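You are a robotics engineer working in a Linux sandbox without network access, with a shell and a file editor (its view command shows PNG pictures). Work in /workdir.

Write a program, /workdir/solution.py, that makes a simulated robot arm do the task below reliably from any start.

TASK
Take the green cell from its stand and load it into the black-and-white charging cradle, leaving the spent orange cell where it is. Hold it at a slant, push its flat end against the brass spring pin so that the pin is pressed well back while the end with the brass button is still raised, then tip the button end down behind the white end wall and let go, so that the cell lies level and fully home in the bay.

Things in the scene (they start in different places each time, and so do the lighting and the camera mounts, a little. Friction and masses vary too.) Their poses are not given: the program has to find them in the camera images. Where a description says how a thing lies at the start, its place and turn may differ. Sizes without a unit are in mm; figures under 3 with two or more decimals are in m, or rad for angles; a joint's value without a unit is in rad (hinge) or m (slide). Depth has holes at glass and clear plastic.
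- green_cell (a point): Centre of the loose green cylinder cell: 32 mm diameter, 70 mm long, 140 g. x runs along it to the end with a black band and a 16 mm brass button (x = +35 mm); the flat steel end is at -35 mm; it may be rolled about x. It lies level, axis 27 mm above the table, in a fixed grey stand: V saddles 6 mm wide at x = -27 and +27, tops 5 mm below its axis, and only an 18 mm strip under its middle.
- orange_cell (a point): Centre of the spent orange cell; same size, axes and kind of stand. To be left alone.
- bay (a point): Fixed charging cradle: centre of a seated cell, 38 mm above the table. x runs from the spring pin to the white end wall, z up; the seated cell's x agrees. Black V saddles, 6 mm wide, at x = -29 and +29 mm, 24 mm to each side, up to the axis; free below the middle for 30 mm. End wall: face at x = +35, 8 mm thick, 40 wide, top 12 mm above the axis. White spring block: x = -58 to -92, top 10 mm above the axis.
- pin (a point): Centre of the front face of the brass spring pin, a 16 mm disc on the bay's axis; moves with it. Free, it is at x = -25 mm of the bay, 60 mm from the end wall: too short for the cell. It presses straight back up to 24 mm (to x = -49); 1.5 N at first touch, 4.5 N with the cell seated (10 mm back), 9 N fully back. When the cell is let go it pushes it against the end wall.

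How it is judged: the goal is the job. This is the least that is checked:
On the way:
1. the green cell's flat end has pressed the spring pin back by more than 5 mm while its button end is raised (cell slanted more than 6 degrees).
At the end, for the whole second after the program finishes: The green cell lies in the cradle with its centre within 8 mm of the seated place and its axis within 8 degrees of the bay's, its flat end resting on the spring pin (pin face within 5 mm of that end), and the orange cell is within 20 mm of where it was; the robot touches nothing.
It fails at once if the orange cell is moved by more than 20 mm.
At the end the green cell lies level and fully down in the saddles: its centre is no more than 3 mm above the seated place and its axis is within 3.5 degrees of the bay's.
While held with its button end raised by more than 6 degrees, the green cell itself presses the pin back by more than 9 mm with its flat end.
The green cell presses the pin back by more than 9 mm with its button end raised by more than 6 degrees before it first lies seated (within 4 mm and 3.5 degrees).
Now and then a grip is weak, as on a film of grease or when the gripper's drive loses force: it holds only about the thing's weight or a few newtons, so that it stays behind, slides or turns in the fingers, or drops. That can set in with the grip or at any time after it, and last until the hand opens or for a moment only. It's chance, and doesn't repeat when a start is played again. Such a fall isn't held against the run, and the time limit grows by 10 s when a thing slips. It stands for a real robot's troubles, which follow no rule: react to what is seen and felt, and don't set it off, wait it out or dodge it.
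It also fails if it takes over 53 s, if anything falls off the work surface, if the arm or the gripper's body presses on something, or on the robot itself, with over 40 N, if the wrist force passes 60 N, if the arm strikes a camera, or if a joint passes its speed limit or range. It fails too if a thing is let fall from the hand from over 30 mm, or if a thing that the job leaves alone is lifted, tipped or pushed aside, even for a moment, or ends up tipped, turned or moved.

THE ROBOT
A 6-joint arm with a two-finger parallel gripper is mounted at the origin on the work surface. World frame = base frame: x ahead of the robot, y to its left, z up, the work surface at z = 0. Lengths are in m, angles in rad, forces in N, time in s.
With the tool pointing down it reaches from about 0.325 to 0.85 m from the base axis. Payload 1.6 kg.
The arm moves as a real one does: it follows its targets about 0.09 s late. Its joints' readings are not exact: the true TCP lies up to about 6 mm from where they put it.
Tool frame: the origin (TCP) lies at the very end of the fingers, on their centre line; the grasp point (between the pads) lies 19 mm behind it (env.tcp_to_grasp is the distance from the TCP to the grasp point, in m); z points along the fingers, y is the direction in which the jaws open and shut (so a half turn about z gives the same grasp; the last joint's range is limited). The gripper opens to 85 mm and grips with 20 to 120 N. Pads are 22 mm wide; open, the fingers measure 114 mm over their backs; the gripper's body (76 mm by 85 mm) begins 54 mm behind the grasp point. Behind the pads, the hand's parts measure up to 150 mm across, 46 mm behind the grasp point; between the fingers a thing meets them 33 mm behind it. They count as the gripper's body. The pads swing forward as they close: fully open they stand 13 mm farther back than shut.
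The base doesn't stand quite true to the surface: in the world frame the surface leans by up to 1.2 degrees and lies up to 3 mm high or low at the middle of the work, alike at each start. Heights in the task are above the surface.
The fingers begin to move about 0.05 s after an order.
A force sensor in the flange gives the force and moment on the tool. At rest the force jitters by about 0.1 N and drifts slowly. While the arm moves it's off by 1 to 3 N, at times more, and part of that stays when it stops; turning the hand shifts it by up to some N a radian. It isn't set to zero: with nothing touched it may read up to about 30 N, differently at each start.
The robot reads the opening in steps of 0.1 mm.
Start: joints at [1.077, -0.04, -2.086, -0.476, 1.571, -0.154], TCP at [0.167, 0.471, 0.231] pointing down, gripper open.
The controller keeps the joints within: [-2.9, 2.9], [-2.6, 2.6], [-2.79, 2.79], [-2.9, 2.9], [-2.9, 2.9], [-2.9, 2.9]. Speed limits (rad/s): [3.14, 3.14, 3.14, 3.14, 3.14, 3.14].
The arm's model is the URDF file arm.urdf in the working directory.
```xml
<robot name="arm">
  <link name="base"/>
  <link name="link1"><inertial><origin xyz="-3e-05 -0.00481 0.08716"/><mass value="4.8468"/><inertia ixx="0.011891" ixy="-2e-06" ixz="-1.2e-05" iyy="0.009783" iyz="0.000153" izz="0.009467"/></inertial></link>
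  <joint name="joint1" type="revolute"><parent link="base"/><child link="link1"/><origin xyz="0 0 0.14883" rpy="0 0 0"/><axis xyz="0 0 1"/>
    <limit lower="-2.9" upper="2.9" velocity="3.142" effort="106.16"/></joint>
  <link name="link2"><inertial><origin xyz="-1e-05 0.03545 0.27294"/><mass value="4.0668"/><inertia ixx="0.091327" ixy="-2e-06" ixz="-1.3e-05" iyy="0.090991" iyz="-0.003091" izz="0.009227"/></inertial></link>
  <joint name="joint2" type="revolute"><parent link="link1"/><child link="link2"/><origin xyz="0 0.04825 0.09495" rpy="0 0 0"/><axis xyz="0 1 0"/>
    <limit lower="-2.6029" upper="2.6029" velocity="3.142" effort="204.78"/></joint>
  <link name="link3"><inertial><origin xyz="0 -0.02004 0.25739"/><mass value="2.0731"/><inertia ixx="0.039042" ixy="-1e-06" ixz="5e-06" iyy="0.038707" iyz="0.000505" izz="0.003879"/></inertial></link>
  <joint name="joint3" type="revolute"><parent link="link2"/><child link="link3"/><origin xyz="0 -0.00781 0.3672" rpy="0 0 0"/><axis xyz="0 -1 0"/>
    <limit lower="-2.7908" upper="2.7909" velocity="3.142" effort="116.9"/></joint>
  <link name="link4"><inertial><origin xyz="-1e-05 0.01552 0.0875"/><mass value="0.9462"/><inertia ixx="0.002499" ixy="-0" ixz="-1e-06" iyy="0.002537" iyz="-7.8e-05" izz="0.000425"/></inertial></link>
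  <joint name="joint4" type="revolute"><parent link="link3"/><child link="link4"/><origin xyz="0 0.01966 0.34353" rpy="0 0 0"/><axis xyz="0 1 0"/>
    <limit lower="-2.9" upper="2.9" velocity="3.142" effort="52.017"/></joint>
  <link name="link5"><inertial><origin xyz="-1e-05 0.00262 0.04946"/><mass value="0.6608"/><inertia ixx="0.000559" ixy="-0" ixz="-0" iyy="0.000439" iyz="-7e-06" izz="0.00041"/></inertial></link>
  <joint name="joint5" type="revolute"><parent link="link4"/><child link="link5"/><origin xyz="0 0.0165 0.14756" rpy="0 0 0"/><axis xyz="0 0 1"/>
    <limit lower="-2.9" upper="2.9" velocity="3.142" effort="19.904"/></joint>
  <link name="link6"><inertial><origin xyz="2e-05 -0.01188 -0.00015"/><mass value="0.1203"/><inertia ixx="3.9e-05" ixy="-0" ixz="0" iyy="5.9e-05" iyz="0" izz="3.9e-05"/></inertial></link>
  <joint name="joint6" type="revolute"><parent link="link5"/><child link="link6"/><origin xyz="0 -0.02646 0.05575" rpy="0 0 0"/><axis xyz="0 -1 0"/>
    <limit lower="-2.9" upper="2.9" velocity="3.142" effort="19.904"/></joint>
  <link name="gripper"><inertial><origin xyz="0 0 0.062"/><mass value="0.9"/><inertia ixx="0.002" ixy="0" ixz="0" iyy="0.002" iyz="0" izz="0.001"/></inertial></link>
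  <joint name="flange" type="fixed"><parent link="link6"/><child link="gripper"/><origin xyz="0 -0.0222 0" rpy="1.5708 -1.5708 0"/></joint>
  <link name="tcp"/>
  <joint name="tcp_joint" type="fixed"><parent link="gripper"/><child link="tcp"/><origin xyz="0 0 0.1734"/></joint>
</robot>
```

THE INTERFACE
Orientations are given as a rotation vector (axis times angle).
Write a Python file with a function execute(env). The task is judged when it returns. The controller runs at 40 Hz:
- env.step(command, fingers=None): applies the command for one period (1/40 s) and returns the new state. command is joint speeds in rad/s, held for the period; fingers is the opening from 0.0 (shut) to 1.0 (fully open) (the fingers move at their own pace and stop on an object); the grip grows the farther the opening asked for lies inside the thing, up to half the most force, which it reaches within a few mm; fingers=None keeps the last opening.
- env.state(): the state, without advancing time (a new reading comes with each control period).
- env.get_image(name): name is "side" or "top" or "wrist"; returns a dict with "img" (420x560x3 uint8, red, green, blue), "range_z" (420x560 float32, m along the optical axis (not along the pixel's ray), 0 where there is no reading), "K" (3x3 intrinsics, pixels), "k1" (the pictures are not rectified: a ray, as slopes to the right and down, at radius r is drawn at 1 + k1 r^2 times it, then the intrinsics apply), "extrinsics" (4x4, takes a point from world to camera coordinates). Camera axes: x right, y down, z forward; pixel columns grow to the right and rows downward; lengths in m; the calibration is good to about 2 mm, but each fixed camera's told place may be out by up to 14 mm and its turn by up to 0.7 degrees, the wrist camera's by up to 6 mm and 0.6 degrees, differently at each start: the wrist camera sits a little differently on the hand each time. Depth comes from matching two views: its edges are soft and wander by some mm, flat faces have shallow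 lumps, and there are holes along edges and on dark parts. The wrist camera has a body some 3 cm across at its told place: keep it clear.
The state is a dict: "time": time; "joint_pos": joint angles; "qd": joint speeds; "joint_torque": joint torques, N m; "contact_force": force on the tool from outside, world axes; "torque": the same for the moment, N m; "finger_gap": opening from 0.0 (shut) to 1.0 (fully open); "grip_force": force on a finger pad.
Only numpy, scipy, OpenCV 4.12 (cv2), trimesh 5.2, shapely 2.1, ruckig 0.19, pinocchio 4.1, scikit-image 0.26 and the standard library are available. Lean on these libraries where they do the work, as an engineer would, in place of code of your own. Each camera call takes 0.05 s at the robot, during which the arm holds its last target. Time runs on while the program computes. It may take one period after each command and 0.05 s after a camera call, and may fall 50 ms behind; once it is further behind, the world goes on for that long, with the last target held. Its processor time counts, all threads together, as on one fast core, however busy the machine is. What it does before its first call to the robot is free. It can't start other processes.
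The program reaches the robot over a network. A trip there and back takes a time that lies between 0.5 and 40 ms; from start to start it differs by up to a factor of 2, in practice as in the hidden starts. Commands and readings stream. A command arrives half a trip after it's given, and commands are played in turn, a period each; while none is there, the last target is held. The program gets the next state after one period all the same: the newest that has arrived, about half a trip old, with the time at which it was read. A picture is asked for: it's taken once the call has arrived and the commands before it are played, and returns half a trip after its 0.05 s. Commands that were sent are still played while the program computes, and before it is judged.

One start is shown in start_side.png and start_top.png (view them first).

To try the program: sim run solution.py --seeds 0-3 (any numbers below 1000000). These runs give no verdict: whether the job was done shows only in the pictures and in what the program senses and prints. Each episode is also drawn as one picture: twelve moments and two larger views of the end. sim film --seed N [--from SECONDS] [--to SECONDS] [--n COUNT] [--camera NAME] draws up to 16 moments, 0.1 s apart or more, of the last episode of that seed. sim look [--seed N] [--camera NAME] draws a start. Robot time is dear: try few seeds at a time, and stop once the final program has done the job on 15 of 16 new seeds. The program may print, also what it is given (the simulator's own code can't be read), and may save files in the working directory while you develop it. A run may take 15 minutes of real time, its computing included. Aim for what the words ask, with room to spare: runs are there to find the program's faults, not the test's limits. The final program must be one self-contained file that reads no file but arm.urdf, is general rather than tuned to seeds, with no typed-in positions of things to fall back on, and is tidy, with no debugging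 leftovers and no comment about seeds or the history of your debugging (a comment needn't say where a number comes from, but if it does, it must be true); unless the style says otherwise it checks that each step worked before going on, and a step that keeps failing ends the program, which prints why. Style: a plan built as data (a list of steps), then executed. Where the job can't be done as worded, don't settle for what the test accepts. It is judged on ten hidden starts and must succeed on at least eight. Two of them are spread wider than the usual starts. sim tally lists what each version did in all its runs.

View /workdir/start_side.png

View /workdir/start_top.png

```bash
cd /workdir; ls -la; sim --help; sim run --help; sim look --help; sim film --help; nproc; cat arm.urdf | head -5
```

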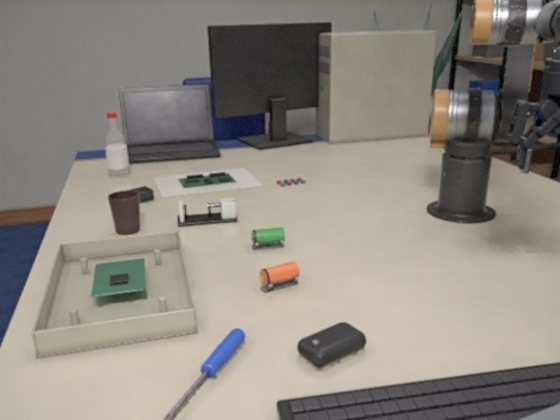

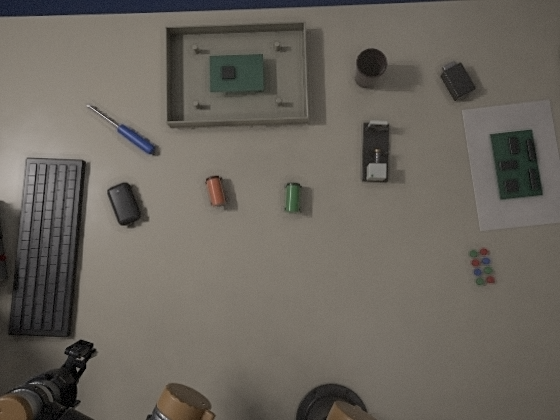

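```text
total 584
drwxr-xr-x  3 agent agent   4096 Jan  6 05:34 .
drwxr-xr-x 23 root  root    4096 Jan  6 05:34 ..
-rw-r--r--  1 agent agent   3058 Jan  1  1970 arm.urdf
drwxr-xr-x  2 agent agent   4096 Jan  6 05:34 pics
-rw-r--r--  1 agent agent 279338 Jan  1  1970 start_side.png
-rw-r--r--  1 agent agent 298461 Jan  1  1970 start_top.png
usage: sim [-h] {run,look,film,tally} ...

positional arguments:
  {run,look,film,tally}

options:
  -h, --help            show this help message and exit
usage: sim run [-h] [--seeds SEEDS] [--film] program

positional arguments:
  program

options:
  -h, --help     show this help message and exit
  --seeds SEEDS
  --film
usage: sim look [-h] [--seed SEED] [--camera CAMERA]

options:
  -h, --help       show this help message and exit
  --seed SEED
  --camera CAMERA
usage: sim film [-h] [--seed SEED] [--from START] [--to STOP] [--n N]
                [--camera CAMERA]

options:
  -h, --help       show this help message and exit
  --seed SEED
  --from START
  --to STOP
  --n N
  --camera CAMERA
4
<robot name="arm">
  <link name="base"/>
  <link name="link1"><inertial><origin xyz="-3e-05 -0.00481 0.08716"/><mass value="4.8468"/><inertia ixx="0.011891" ixy="-2e-06" ixz="-1.2e-05" iyy="0.009783" iyz="0.000153" izz="0.009467"/></inertial></link>
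  <joint name="joint1" type="revolute"><parent link="base"/><child link="link1"/><origin xyz="0 0 0.14883" rpy="0 0 0"/><axis xyz="0 0 1"/>
    <limit lower="-2.9" upper="2.9" velocity="3.142" effort="106.16"/></joint>
```

```bash
cd /workdir; for s in 1 2 3 4 5 6; do sim look --seed $s --camera top; done; sim look --seed 1 --camera wrist; ls pics; python3 -c "import matplotlib; print('mpl')"; which python3 python
```

```text
picture: /workdir/pics/look_1.png
picture: /workdir/pics/look_2.png
picture: /workdir/pics/look_3.png
picture: /workdir/pics/look_4.png
picture: /workdir/pics/look_5.png
picture: /workdir/pics/look_6.png
picture: /workdir/pics/look_7.png
look_1.png
look_2.png
look_3.png
look_4.png
look_5.png
look_6.png
look_7.png
/bin/python3
/bin/python
Traceback (most recent call last):
  File "<string>", line 1, in <module>
    import matplotlib; print('mpl')
    ^^^^^^^^^^^^^^^^^
ModuleNotFoundError: No module named 'matplotlib'
```

```bash
cd /workdir; python3 -c "
import cv2,numpy as np
I=[cv2.imread(f'pics/look_{i}.png') for i in range(1,8)]
print([i.shape for i in I])
cv2.imwrite('m.png',np.vstack([np.hstack(I[:3]),np.hstack(I[3:6])]))"
```

View /workdir/m.png

View /workdir/pics/look_7.png

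```text
[(420, 560, 3), (420, 560, 3), (420, 560, 3), (420, 560, 3), (420, 560, 3), (420, 560, 3), (420, 560, 3)]
```

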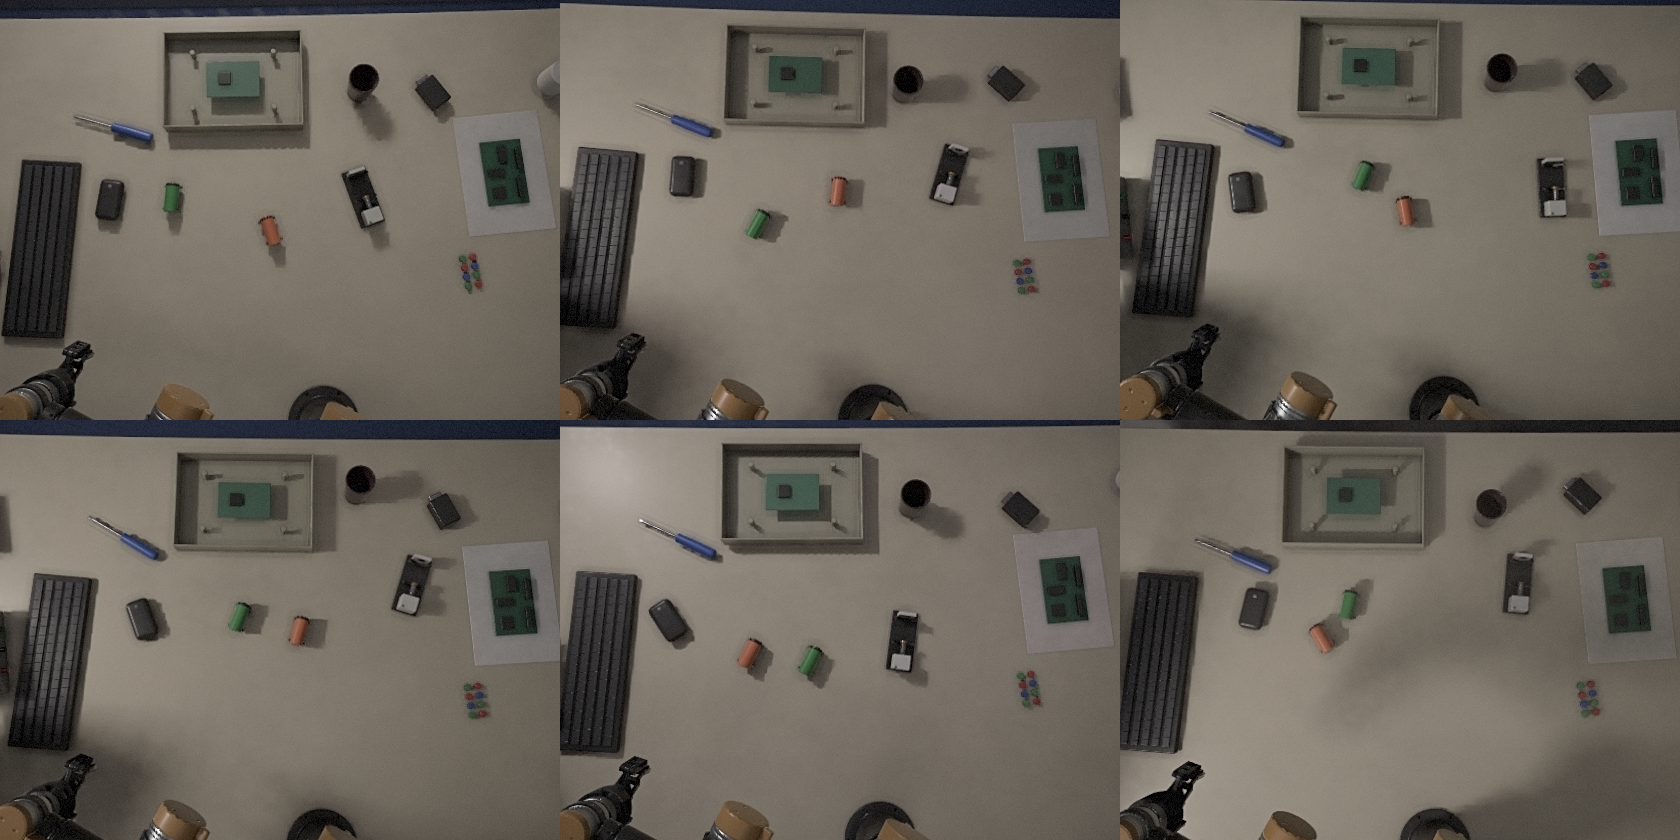

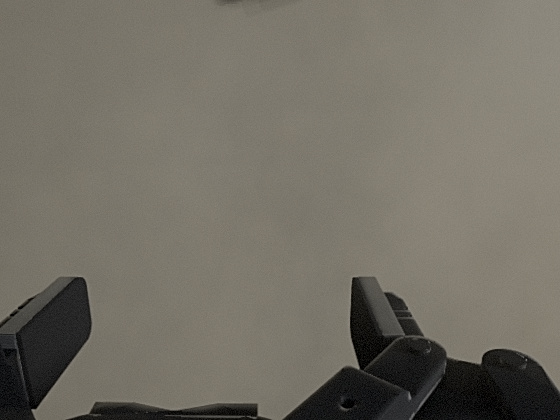

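```bash
cd /workdir; mkdir -p dev data; cat > dev/cap.py <<'E'
import pickle,time,numpy as np
def execute(env):
    d={n:env.get_image(n) for n in ("top","side","wrist")}
    d['state']=env.state(); 
    print(d['state'],env.tcp_to_grasp,[a for a in dir(env) if not a.startswith('_')])
    import os
    n=len([f for f in os.listdir('data') if f.startswith('cap')])
    pickle.dump(d,open(f'data/cap_{time.time_ns()}.pkl','wb'))
E
sim run dev/cap.py --seeds 0-3; ls data; cat > dev/k.py <<'E'
import pickle,glob,numpy as np,pinocchio as pin
np.set_printoptions(precision=4,suppress=True)
m=pin.buildModelFromUrdf('arm.urdf');D=m.createData();f=m.getFrameId('tcp')
for p in sorted(glob.glob('data/cap*'))[:2]:
    d=pickle.load(open(p,'rb'))
    pin.framesForwardKinematics(m,D,np.array(d['state']['joint_pos']));T=D.oMf[f].homogeneous
    print(T)
    for n in ('top','side','wrist'):
        print(n,d[n]['K'],d[n]['k1'],d[n].keys());print(np.linalg.inv(d[n]['extrinsics']))
    print(np.linalg.inv(T)@np.linalg.inv(d['wrist']['extrinsics']))
E
python3 dev/k.py
```

```text
seed 0: ran (1.52 s)
  peaks (forces smoothed over 0.04 s; joint_speed as a share of its limit): {'wrist_N': 0.05, 'joint_speed': 0.0}
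  printed:
    {'time': 0.2167, 'joint_pos': array([ 1.07835469, -0.03797271, -2.08871112, -0.47345701,  1.57242963,
           -0.15380952]), 'qd': array([ 0.00054995,  0.00036396, -0.00015522,  0.00048424, -0.00016429,
            0.0007061 ]), 'joint_torque': array([-1.04264084e-01, -1.50005735e+01,  1.66296821e+01, -4.26753182e+00,
            1.50878894e-03, -2.76572386e-03]), 'contact_force': array([  4.68971873,   8.92370159, -14.77490664]), 'torque': array([ 0.21579983, -0.26990878, -0.09980707]), 'grip_force': 0.0, 'finger_gap': 1.0003278688524588} 0.0187 ['MotionError', 'get_image', 'state', 'step', 'tcp_to_grasp']
seed 1: ran (1.52 s)
  peaks (forces smoothed over 0.04 s; joint_speed as a share of its limit): {'wrist_N': 0.05, 'joint_speed': 0.0}
  printed:
    {'time': 0.2083, 'joint_pos': array([ 1.07834739, -0.03798132, -2.08870949, -0.47344389,  1.57244599,
           -0.15383049]), 'qd': array([ 2.71655960e-04,  2.12763203e-04,  6.00350318e-04,  2.23249171e-04,
           -5.70669595e-05, -1.09592422e-04]), 'joint_torque': array([-9.36787344e-02, -1.49980723e+01,  1.66160473e+01, -4.25972393e+00,
           -2.81562974e-03, -1.76310058e-02]), 'contact_force': array([ 1.08925788, -8.56627757, -3.83184179]), 'torque': array([-0.08731803,  0.02512871, -0.1007729 ]), 'grip_force': 0.0, 'finger_gap': 1.0003278688524588} 0.0187 ['MotionError', 'get_image', 'state', 'step', 'tcp_to_grasp']
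seed 2: ran (1.51 s)
  peaks (forces smoothed over 0.04 s; joint_speed as a share of its limit): {'wrist_N': 0.05, 'joint_speed': 0.0}
  printed:
    {'time': 0.2, 'joint_pos': array([ 1.07835832, -0.03797468, -2.08871967, -0.47342763,  1.5724462 ,
           -0.15379558]), 'qd': array([-6.82589953e-05,  1.69853391e-04,  3.49962985e-04,  1.83165490e-04,
           -6.59460222e-04,  4.85886417e-04]), 'joint_torque': array([-1.06183437e-01, -1.50163683e+01,  1.66245773e+01, -4.29661369e+00,
            1.89955545e-02,  9.00379281e-03]), 'contact_force': array([ -0.50258555,  -3.35601587, -13.04609616]), 'torque': array([ 0.10689245,  0.17350904, -0.04926953]), 'grip_force': 0.0, 'finger_gap': 1.0003278688524588} 0.0187 ['MotionError', 'get_image', 'state', 'step', 'tcp_to_grasp']
seed 3: ran (1.51 s)
  peaks (forces smoothed over 0.04 s; joint_speed as a share of its limit): {'wrist_N': 0.05, 'joint_speed': 0.0}
  printed:
    {'time': 0.2, 'joint_pos': array([ 1.07836243, -0.03800011, -2.08869408, -0.47341853,  1.57243579,
           -0.15381639]), 'qd': array([-1.05081230e-04,  3.47635733e-05, -5.88100283e-04,  2.55860560e-04,
           -2.20388307e-04, -7.56978279e-05]), 'joint_torque': array([-9.39844636e-02, -1.49848522e+01,  1.66053067e+01, -4.28272164e+00,
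           -2.21098317e-03, -1.03285742e-03]), 'contact_force': array([ 4.22046391, -0.08390735,  0.80568486]), 'torque': array([ 0.00540035, -0.05817448, -0.02147827]), 'grip_force': 0.0, 'finger_gap': 1.0003278688524588} 0.0187 ['MotionError', 'get_image', 'state', 'step', 'tcp_to_grasp']
4 run
cap_1799213766405916899.pkl
cap_1799213766474779615.pkl
cap_1799213766610595348.pkl
cap_1799213767142909133.pkl
[[ 0.3322  0.9432 -0.0045  0.1651]
 [ 0.9432 -0.3322 -0.005   0.4705]
 [-0.0062 -0.0026 -1.      0.2287]
 [ 0.      0.      0.      1.    ]]
top [[502.9277   0.     282.5683]
 [  0.     502.9277 207.1359]
 [  0.       0.       1.    ]] 0.03739109130050151 dict_keys(['img', 'range_z', 'K', 'k1', 'extrinsics'])
[[ 0.011  -0.9943  0.1061  0.3792]
 [-0.9995 -0.014  -0.0275  0.1134]
 [ 0.0288 -0.1057 -0.994   1.2381]
 [ 0.      0.      0.      1.    ]]
side [[533.7302   0.     278.0294]
 [  0.     533.7302 218.402 ]
 [  0.       0.       1.    ]] 0.02688989176827315 dict_keys(['img', 'range_z', 'K', 'k1', 'extrinsics'])
[[-0.9749  0.0744 -0.2098  0.7634]
 [ 0.2225  0.3576 -0.907   1.1474]
 [ 0.0075 -0.9309 -0.3652  0.4887]
 [ 0.      0.      0.      1.    ]]
wrist [[437.4905   0.     279.7326]
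 [  0.     437.4905 203.6892]
 [  0.       0.       1.    ]] -0.06237752370948045 dict_keys(['img', 'range_z', 'K', 'k1', 'extrinsics'])
[[ 0.9433 -0.3197 -0.0899  0.2023]
 [-0.3321 -0.9099 -0.2486  0.5264]
 [-0.0024  0.2644 -0.9644  0.3708]
 [ 0.      0.      0.      1.    ]]
[[ 0.0002 -0.966  -0.2584  0.0642]
 [ 1.      0.0001  0.0003  0.0162]
 [-0.0003 -0.2584  0.966  -0.1425]
 [ 0.      0.      0.      1.    ]]
[[ 0.3322  0.9432 -0.0045  0.1651]
 [ 0.9432 -0.3322 -0.0049  0.4705]
 [-0.0062 -0.0026 -1.      0.2287]
 [ 0.      0.      0.      1.    ]]
top [[502.9277   0.     282.5683]
 [  0.     502.9277 207.1359]
 [  0.       0.       1.    ]] 0.03739109130050151 dict_keys(['img', 'range_z', 'K', 'k1', 'extrinsics'])
[[ 0.0237 -0.997   0.0731  0.3924]
 [-0.9997 -0.0236  0.0012  0.0979]
 [ 0.0006 -0.0731 -0.9973  1.2351]
 [ 0.      0.      0.      1.    ]]
side [[533.7302   0.     278.0294]
 [  0.     533.7302 218.402 ]
 [  0.       0.       1.    ]] 0.02688989176827315 dict_keys(['img', 'range_z', 'K', 'k1', 'extrinsics'])
[[-0.9723  0.0639 -0.2249  0.7438]
 [ 0.2336  0.3038 -0.9236  1.157 ]
 [ 0.0093 -0.9506 -0.3103  0.4532]
 [ 0.      0.      0.      1.    ]]
wrist [[437.4905   0.     279.7326]
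 [  0.     437.4905 203.6892]
 [  0.       0.       1.    ]] -0.06237752370948045 dict_keys(['img', 'range_z', 'K', 'k1', 'extrinsics'])
[[ 0.9433 -0.3197 -0.0899  0.2023]
 [-0.3321 -0.9099 -0.2486  0.5264]
 [-0.0024  0.2644 -0.9644  0.3708]
 [ 0.      0.      0.      1.    ]]
[[ 0.0001 -0.966  -0.2585  0.0642]
 [ 1.      0.0001  0.0003  0.0162]
 [-0.0003 -0.2585  0.966  -0.1425]
 [ 0.      0.      0.      1.    ]]
```

```bash
cd /workdir; cat > dev/v.py <<'E'
import numpy as np,cv2
def cloud(c):
    K=c['K'];h,w=c['range_z'].shape
    u,v=np.meshgrid(np.arange(w),np.arange(h));x=(u-K[0,2])/K[0,0];y=(v-K[1,2])/K[1,1]
    a,b=x,y
    for _ in range(5):
        s=1+c['k1']*(a*a+b*b);a,b=x/s,y/s
    z=c['range_z'];P=np.dstack([a*z,b*z,z]);T=np.linalg.inv(c['extrinsics'])
    return P@T[:3,:3].T+T[:3,3],z>0
def hm(c,lo=-.01,hi=.07):
    P,ok=cloud(c);im=cv2.applyColorMap(np.uint8(np.clip((P[...,2]-lo)/(hi-lo),0,1)*255),cv2.COLORMAP_TURBO);im[~ok]=0;return im
E
cat > dev/k2.py <<'E'
import pickle,glob,sys;sys.path.insert(0,'dev');from v import *
d=pickle.load(open(sorted(glob.glob('data/cap*'))[0],'rb'))
r=[np.hstack([d[n]['img'][...,::-1] for n in('top','side','wrist')]),np.hstack([hm(d['top']),hm(d['side']),hm(d['wrist'],0.22,.3)])]
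cv2.imwrite('m.png',np.vstack(r))
E
python3 dev/k2.py
```

View /workdir/m.png

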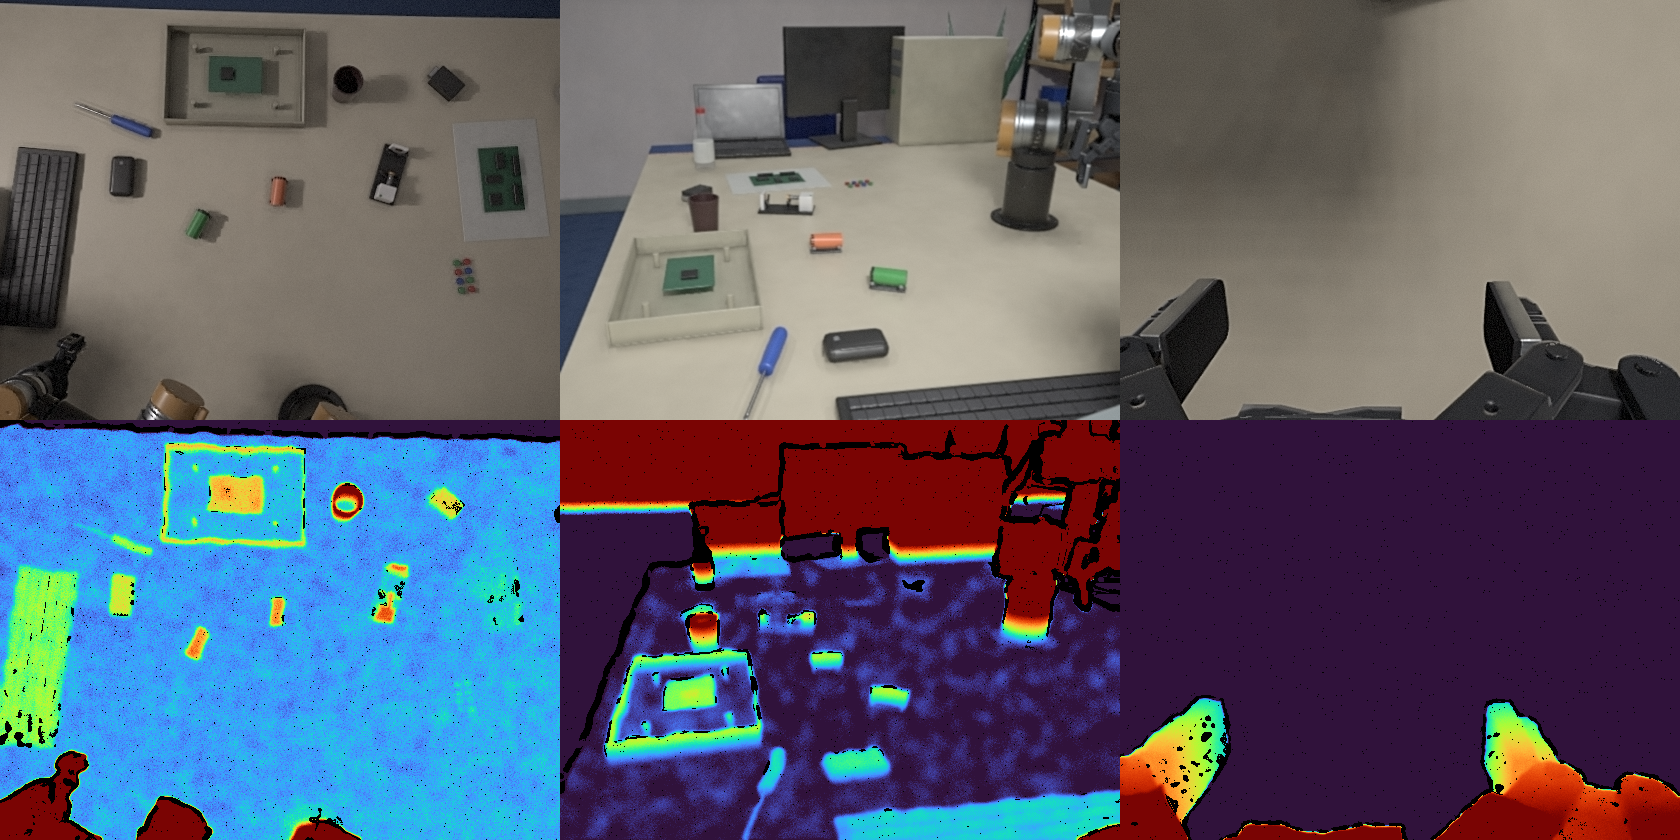

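```bash
cd /workdir; cat > dev/core.py <<'E'
import cv2
import numpy as np
import pinocchio as pin
from scipy.optimize import least_squares
from scipy.spatial.transform import Rotation
DT=1/40
def unit(v): return v/np.linalg.norm(v)
def pose(R=np.eye(3),p=(0,0,0)):
    T=np.eye(4);T[:3,:3]=R;T[:3,3]=p;return T
def frame(p,x,up):
    x=unit(x);y=unit(np.cross(up,x));return pose(np.column_stack([x,y,np.cross(x,y)]),p)
def rot(a,t): return pose(Rotation.from_euler(a,t).as_matrix())
def shift(x=0,y=0,z=0): return pose(p=(x,y,z))
DOWN=rot('x',np.pi)
class Arm:
    def __init__(s,env):
        s.env=env;s.m=pin.buildModelFromUrdf('arm.urdf');s.d=s.m.createData();s.f=s.m.getFrameId('tcp')
        s.st=env.state();s.q=np.array(s.st['joint_pos']);s.log=[]
    def fk(s,q):
        pin.framesForwardKinematics(s.m,s.d,q);return s.d.oMf[s.f].homogeneous.copy()
    def ik(s,T,q):
        q=q.copy()
        for _ in range(50):
            C=s.fk(q);e=np.r_[T[:3,3]-C[:3,3],pin.log3(T[:3,:3]@C[:3,:3].T)]
            if np.linalg.norm(e)<1e-6:break
            J=pin.computeFrameJacobian(s.m,s.d,q,s.f,pin.LOCAL_WORLD_ALIGNED)
            dq=J.T@np.linalg.solve(J@J.T+1e-6*np.eye(6),e);q+=dq/max(1,abs(dq).max()/.3)
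        return q
    def step(s,q,f=None):
        s.st=s.env.step((q-s.q)/DT,f);s.q=q;s.log.append((q,s.st))
    def wait(s,t,f=None):
        for _ in range(round(t/DT)):s.step(s.q,f)
    def move(s,T,t):
        A=s.fk(s.q);w=pin.log3(T[:3,:3]@A[:3,:3].T);n=round(t/DT)
        for i in range(1,n+1):
            u=i/n;u=u**3*(10-15*u+6*u*u)
            s.step(s.ik(pose(pin.exp3(u*w)@A[:3,:3],A[:3,3]+u*(T[:3,3]-A[:3,3])),s.q))
def cloud(c):
    K=c['K'];h,w=c['range_z'].shape
    u,v=np.meshgrid(np.arange(w),np.arange(h));x=(u-K[0,2])/K[0,0];y=(v-K[1,2])/K[1,1]
    a,b=x,y
    for _ in range(4):
        s=1+c['k1']*(a*a+b*b);a,b=x/s,y/s
    z=c['range_z'];P=np.dstack([a*z,b*z,z]);T=np.linalg.inv(c['extrinsics'])
    return P@T[:3,:3].T+T[:3,3],z>0
def plane(P):
    keep=abs(P[:,2]-np.median(P[:,2]))<.02;A=np.c_[P[:,:2],np.ones(len(P))]
    for tol in(.008,.005,.004,.004):
        c=np.linalg.lstsq(A[keep],P[keep,2],rcond=None)[0];keep=abs(A@c-P[:,2])<tol
    return c
def coarse(c):
    P,ok=cloud(c);pl=plane(P[::4,::4][ok[::4,::4]]);H=P[...,2]-P[...,:2]@pl[:2]-pl[2]
    hsv=cv2.cvtColor(cv2.GaussianBlur(c['img'],(3,3),0),cv2.COLOR_RGB2HSV)
    g=(hsv[...,0]>45)&(hsv[...,0]<72)&(hsv[...,1]>80)&ok&(H>.012)
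    n,L=cv2.connectedComponents(np.uint8(g));out=[]
    for i in range(1,n):
        p=P[L==i]
        if 80<len(p)<500:
            w,V=np.linalg.eigh(np.cov(p[:,:2].T));out.append((p.mean(0),V[:,1],len(p),np.sqrt(w*12),np.median(hsv[L==i],0)))
    tv=np.median(hsv[...,2][ok&(abs(H)<.004)])
    wh=(hsv[...,1]<45)&(hsv[...,2]>tv*.9)&ok&(H>.025)&(H<.065)
    n,L=cv2.connectedComponents(np.uint8(wh));W=[]
    for i in range(1,n):
        p=P[L==i]
        if len(p)>12:W.append((p.mean(0),len(p),np.median(hsv[L==i],0)/[1,1,tv],H[L==i].mean()))
    return pl,out,W
E
cat > dev/k3.py <<'E'
import pickle,glob,sys;sys.path.insert(0,'dev');from core import *
np.set_printoptions(precision=4,suppress=True)
for p in sorted(glob.glob('data/cap*')):
    d=pickle.load(open(p,'rb'));pl,g,w=coarse(d['top']);print(pl)
    for x in g:print(' g',*x)
    for x in w:print(' w',*x)
E
python3 dev/k3.py
```

```text
[-0.0022 -0.0021  0.0083]
 g [0.4608 0.2777 0.0461] [-0.9036  0.4283] 164 [0.0147 0.0568] [59.  88.  75.5]
 w [0.9598 0.3312 0.0364] 16 [18.     38.      0.9458] 0.030864222970650376
 w [0.9605 0.2916 0.0366] 19 [18.     38.      0.9667] 0.031049345416554873
 w [ 0.8562 -0.0535  0.046 ] 26 [16.     35.      0.9667] 0.03951583063057806
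 w [0.8029 0.3732 0.0359] 15 [18.     36.      0.9833] 0.03017596017869504
 w [0.7259 0.3677 0.0379] 48 [18.     38.      0.9833] 0.03196578394705455
 w [ 0.6586 -0.2013  0.0451] 64 [13.     19.      1.0833] 0.03786178213654615
 w [ 0.5443 -0.1656  0.0495] 232 [ 9.5   11.     1.125] 0.042010976643310445
 w [0.0641 0.2516 0.0457] 13 [17.     40.      1.0583] 0.03811992498474571
[-0.0084 -0.0122  0.0135]
 g [0.5521 0.193  0.0437] [-0.9452  0.3264] 219 [0.02   0.0582] [60. 94. 77.]
 w [0.9472 0.3286 0.033 ] 30 [19.     36.      0.9615] 0.03149734115238516
 w [0.7053 0.3438 0.0337] 15 [21.     37.      0.9231] 0.030363049118537367
 w [0.707  0.2705 0.0362] 19 [21.     36.      0.9145] 0.031981800720950276
 w [ 0.6035 -0.2568  0.0499] 65 [21.     20.      1.0513] 0.03836942224070597
 w [ 0.5187 -0.2598  0.0456] 15 [0.     7.     1.0085] 0.033316091654943106
 w [ 0.4873 -0.2593  0.0567] 256 [21.     14.      1.0855] 0.04419556621521336
[-0.0106  0.0047  0.0042]
 g [0.5176 0.365  0.0367] [-0.9976  0.0688] 280 [0.0281 0.0588] [59.  94.  89.5]
 w [0.8814 0.3824 0.0279] 124 [19.     35.      0.9959] 0.0312823426444251
 w [ 0.7894 -0.526   0.038 ] 68 [16.     23.      1.0163] 0.04468167729355265
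 w [0.6951 0.2678 0.0303] 47 [19.     36.      0.9756] 0.03220736717678698
 w [ 0.5743 -0.0738  0.0343] 38 [23.     20.      1.1098] 0.036512355532015206
 w [ 0.4664 -0.1111  0.0411] 206 [26.    15.     1.065] 0.042405239420613534
[-0.0093 -0.0026  0.0054]
 g [0.5116 0.376  0.039 ] [-0.9772 -0.2121] 186 [0.0148 0.0588] [60.  95.  77.5]
 w [0.9613 0.3272 0.0241] 15 [19.     39.      0.9256] 0.028492865328850148
 w [0.9033 0.3728 0.0263] 16 [19.     37.      0.9752] 0.030268168262815497
 w [ 0.7926 -0.5487  0.0464] 234 [15.     16.      1.0207] 0.04693835614261661
 w [0.8204 0.3722 0.0286] 24 [19.     36.5     0.9917] 0.0317826817034908
 w [0.7147 0.2301 0.0307] 40 [20.    40.     0.905] 0.03252287790150078
 w [0.7144 0.1903 0.0304] 17 [20.     40.      0.9091] 0.03219729506940806
 w [ 0.5605 -0.1753  0.0385] 42 [15.     14.      1.1529] 0.03786156295646343
 w [ 0.4521 -0.1316  0.0434] 243 [15.     11.      1.1405] 0.04183847414256277
```

```bash
cd /workdir; cat dev/core.py > dev/ex1.py; cat >> dev/ex1.py <<'E'
import pickle,time
def execute(env):
    a=Arm(env);top=env.get_image('top');pl,g,W=coarse(top);R={'top':top,'w0':env.get_image('wrist')}
    def snap(n):
        a.wait(.3);c=env.get_image('wrist');c['st']=env.state();c['qc']=a.q;R[n]=c
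    c,d=g[0][:2];d=np.r_[d*np.sign(d[0]),0];c=np.r_[c[:2],.027]
    best=min(((abs(np.linalg.norm((u[0]-v[0])[:2])-.114)+u[2][1]*1e-3,i,j) for i,u in enumerate(W) for j,v in enumerate(W) if u[1]>120 and v[1]<u[1]))
    b,w=W[best[1]][0],W[best[2]][0];x=unit(np.r_[(w-b)[:2],0]);B=frame(np.r_[b[:2],.038]+.075*x,x,[0,0,1]);C=frame(c,d,[0,0,1])
    R['B']=B;R['C']=C
    a.move(C@shift(-.01,0,.08)@DOWN,1.8);snap('c0')
    a.move(C@shift(0,0,.035)@DOWN,.8);snap('c1')
    a.move(C@shift(0,0,.1)@DOWN,.6)
    a.move(B@shift(-.03,0,.1)@DOWN,1.8);snap('b0')
    a.move(B@shift(-.04,0,.05)@DOWN,.8);snap('b1')
    a.move(B@shift(-.02,0,.07)@rot('z',np.pi/2)@DOWN,1.4);snap('b2')
    a.move(B@shift(-.02,0,.07)@rot('y',-.4)@DOWN,1.4);snap('b3')
    for f in(.5,.38,0):
        a.wait(.5,f);snap(f'f{f}')
    R['log']=a.log
    pickle.dump(R,open(f'data/ex1_{time.time_ns()}.pkl','wb'))
E
sim run dev/ex1.py --seeds 0-2
cat > dev/k2.py <<'E'
import pickle,glob,sys;sys.path.insert(0,'dev');from v import *
d=pickle.load(open(sorted(glob.glob('data/ex1*'))[0],'rb'))
r=[np.hstack([d[n]['img'][...,::-1] for n in('c0','c1','b0')]),np.hstack([hm(d[n]) for n in('c0','c1','b0')]),np.hstack([d[n]['img'][...,::-1] for n in('b1','b2','b3')]),np.hstack([hm(d[n]) for n in('b1','b2','b3')])]
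cv2.imwrite('m.png',np.vstack(r))
E
python3 dev/k2.py
```

View /workdir/m.png

```text
seed 0: ran (14.97 s)
  peaks (forces smoothed over 0.04 s; joint_speed as a share of its limit): {'wrist_N': 1.16, 'joint_speed': 0.67}
seed 1: ran (14.96 s)
  peaks (forces smoothed over 0.04 s; joint_speed as a share of its limit): {'wrist_N': 1.15, 'joint_speed': 0.65}
seed 2: ran (14.85 s)
  peaks (forces smoothed over 0.04 s; joint_speed as a share of its limit): {'wrist_N': 1.34, 'joint_speed': 0.67}
seed 0 drawn, picture: /workdir/pics/film_7_0.png
seed 1 drawn, picture: /workdir/pics/film_7_1.png
seed 2 drawn, picture: /workdir/pics/film_7_2.png
3 run
```

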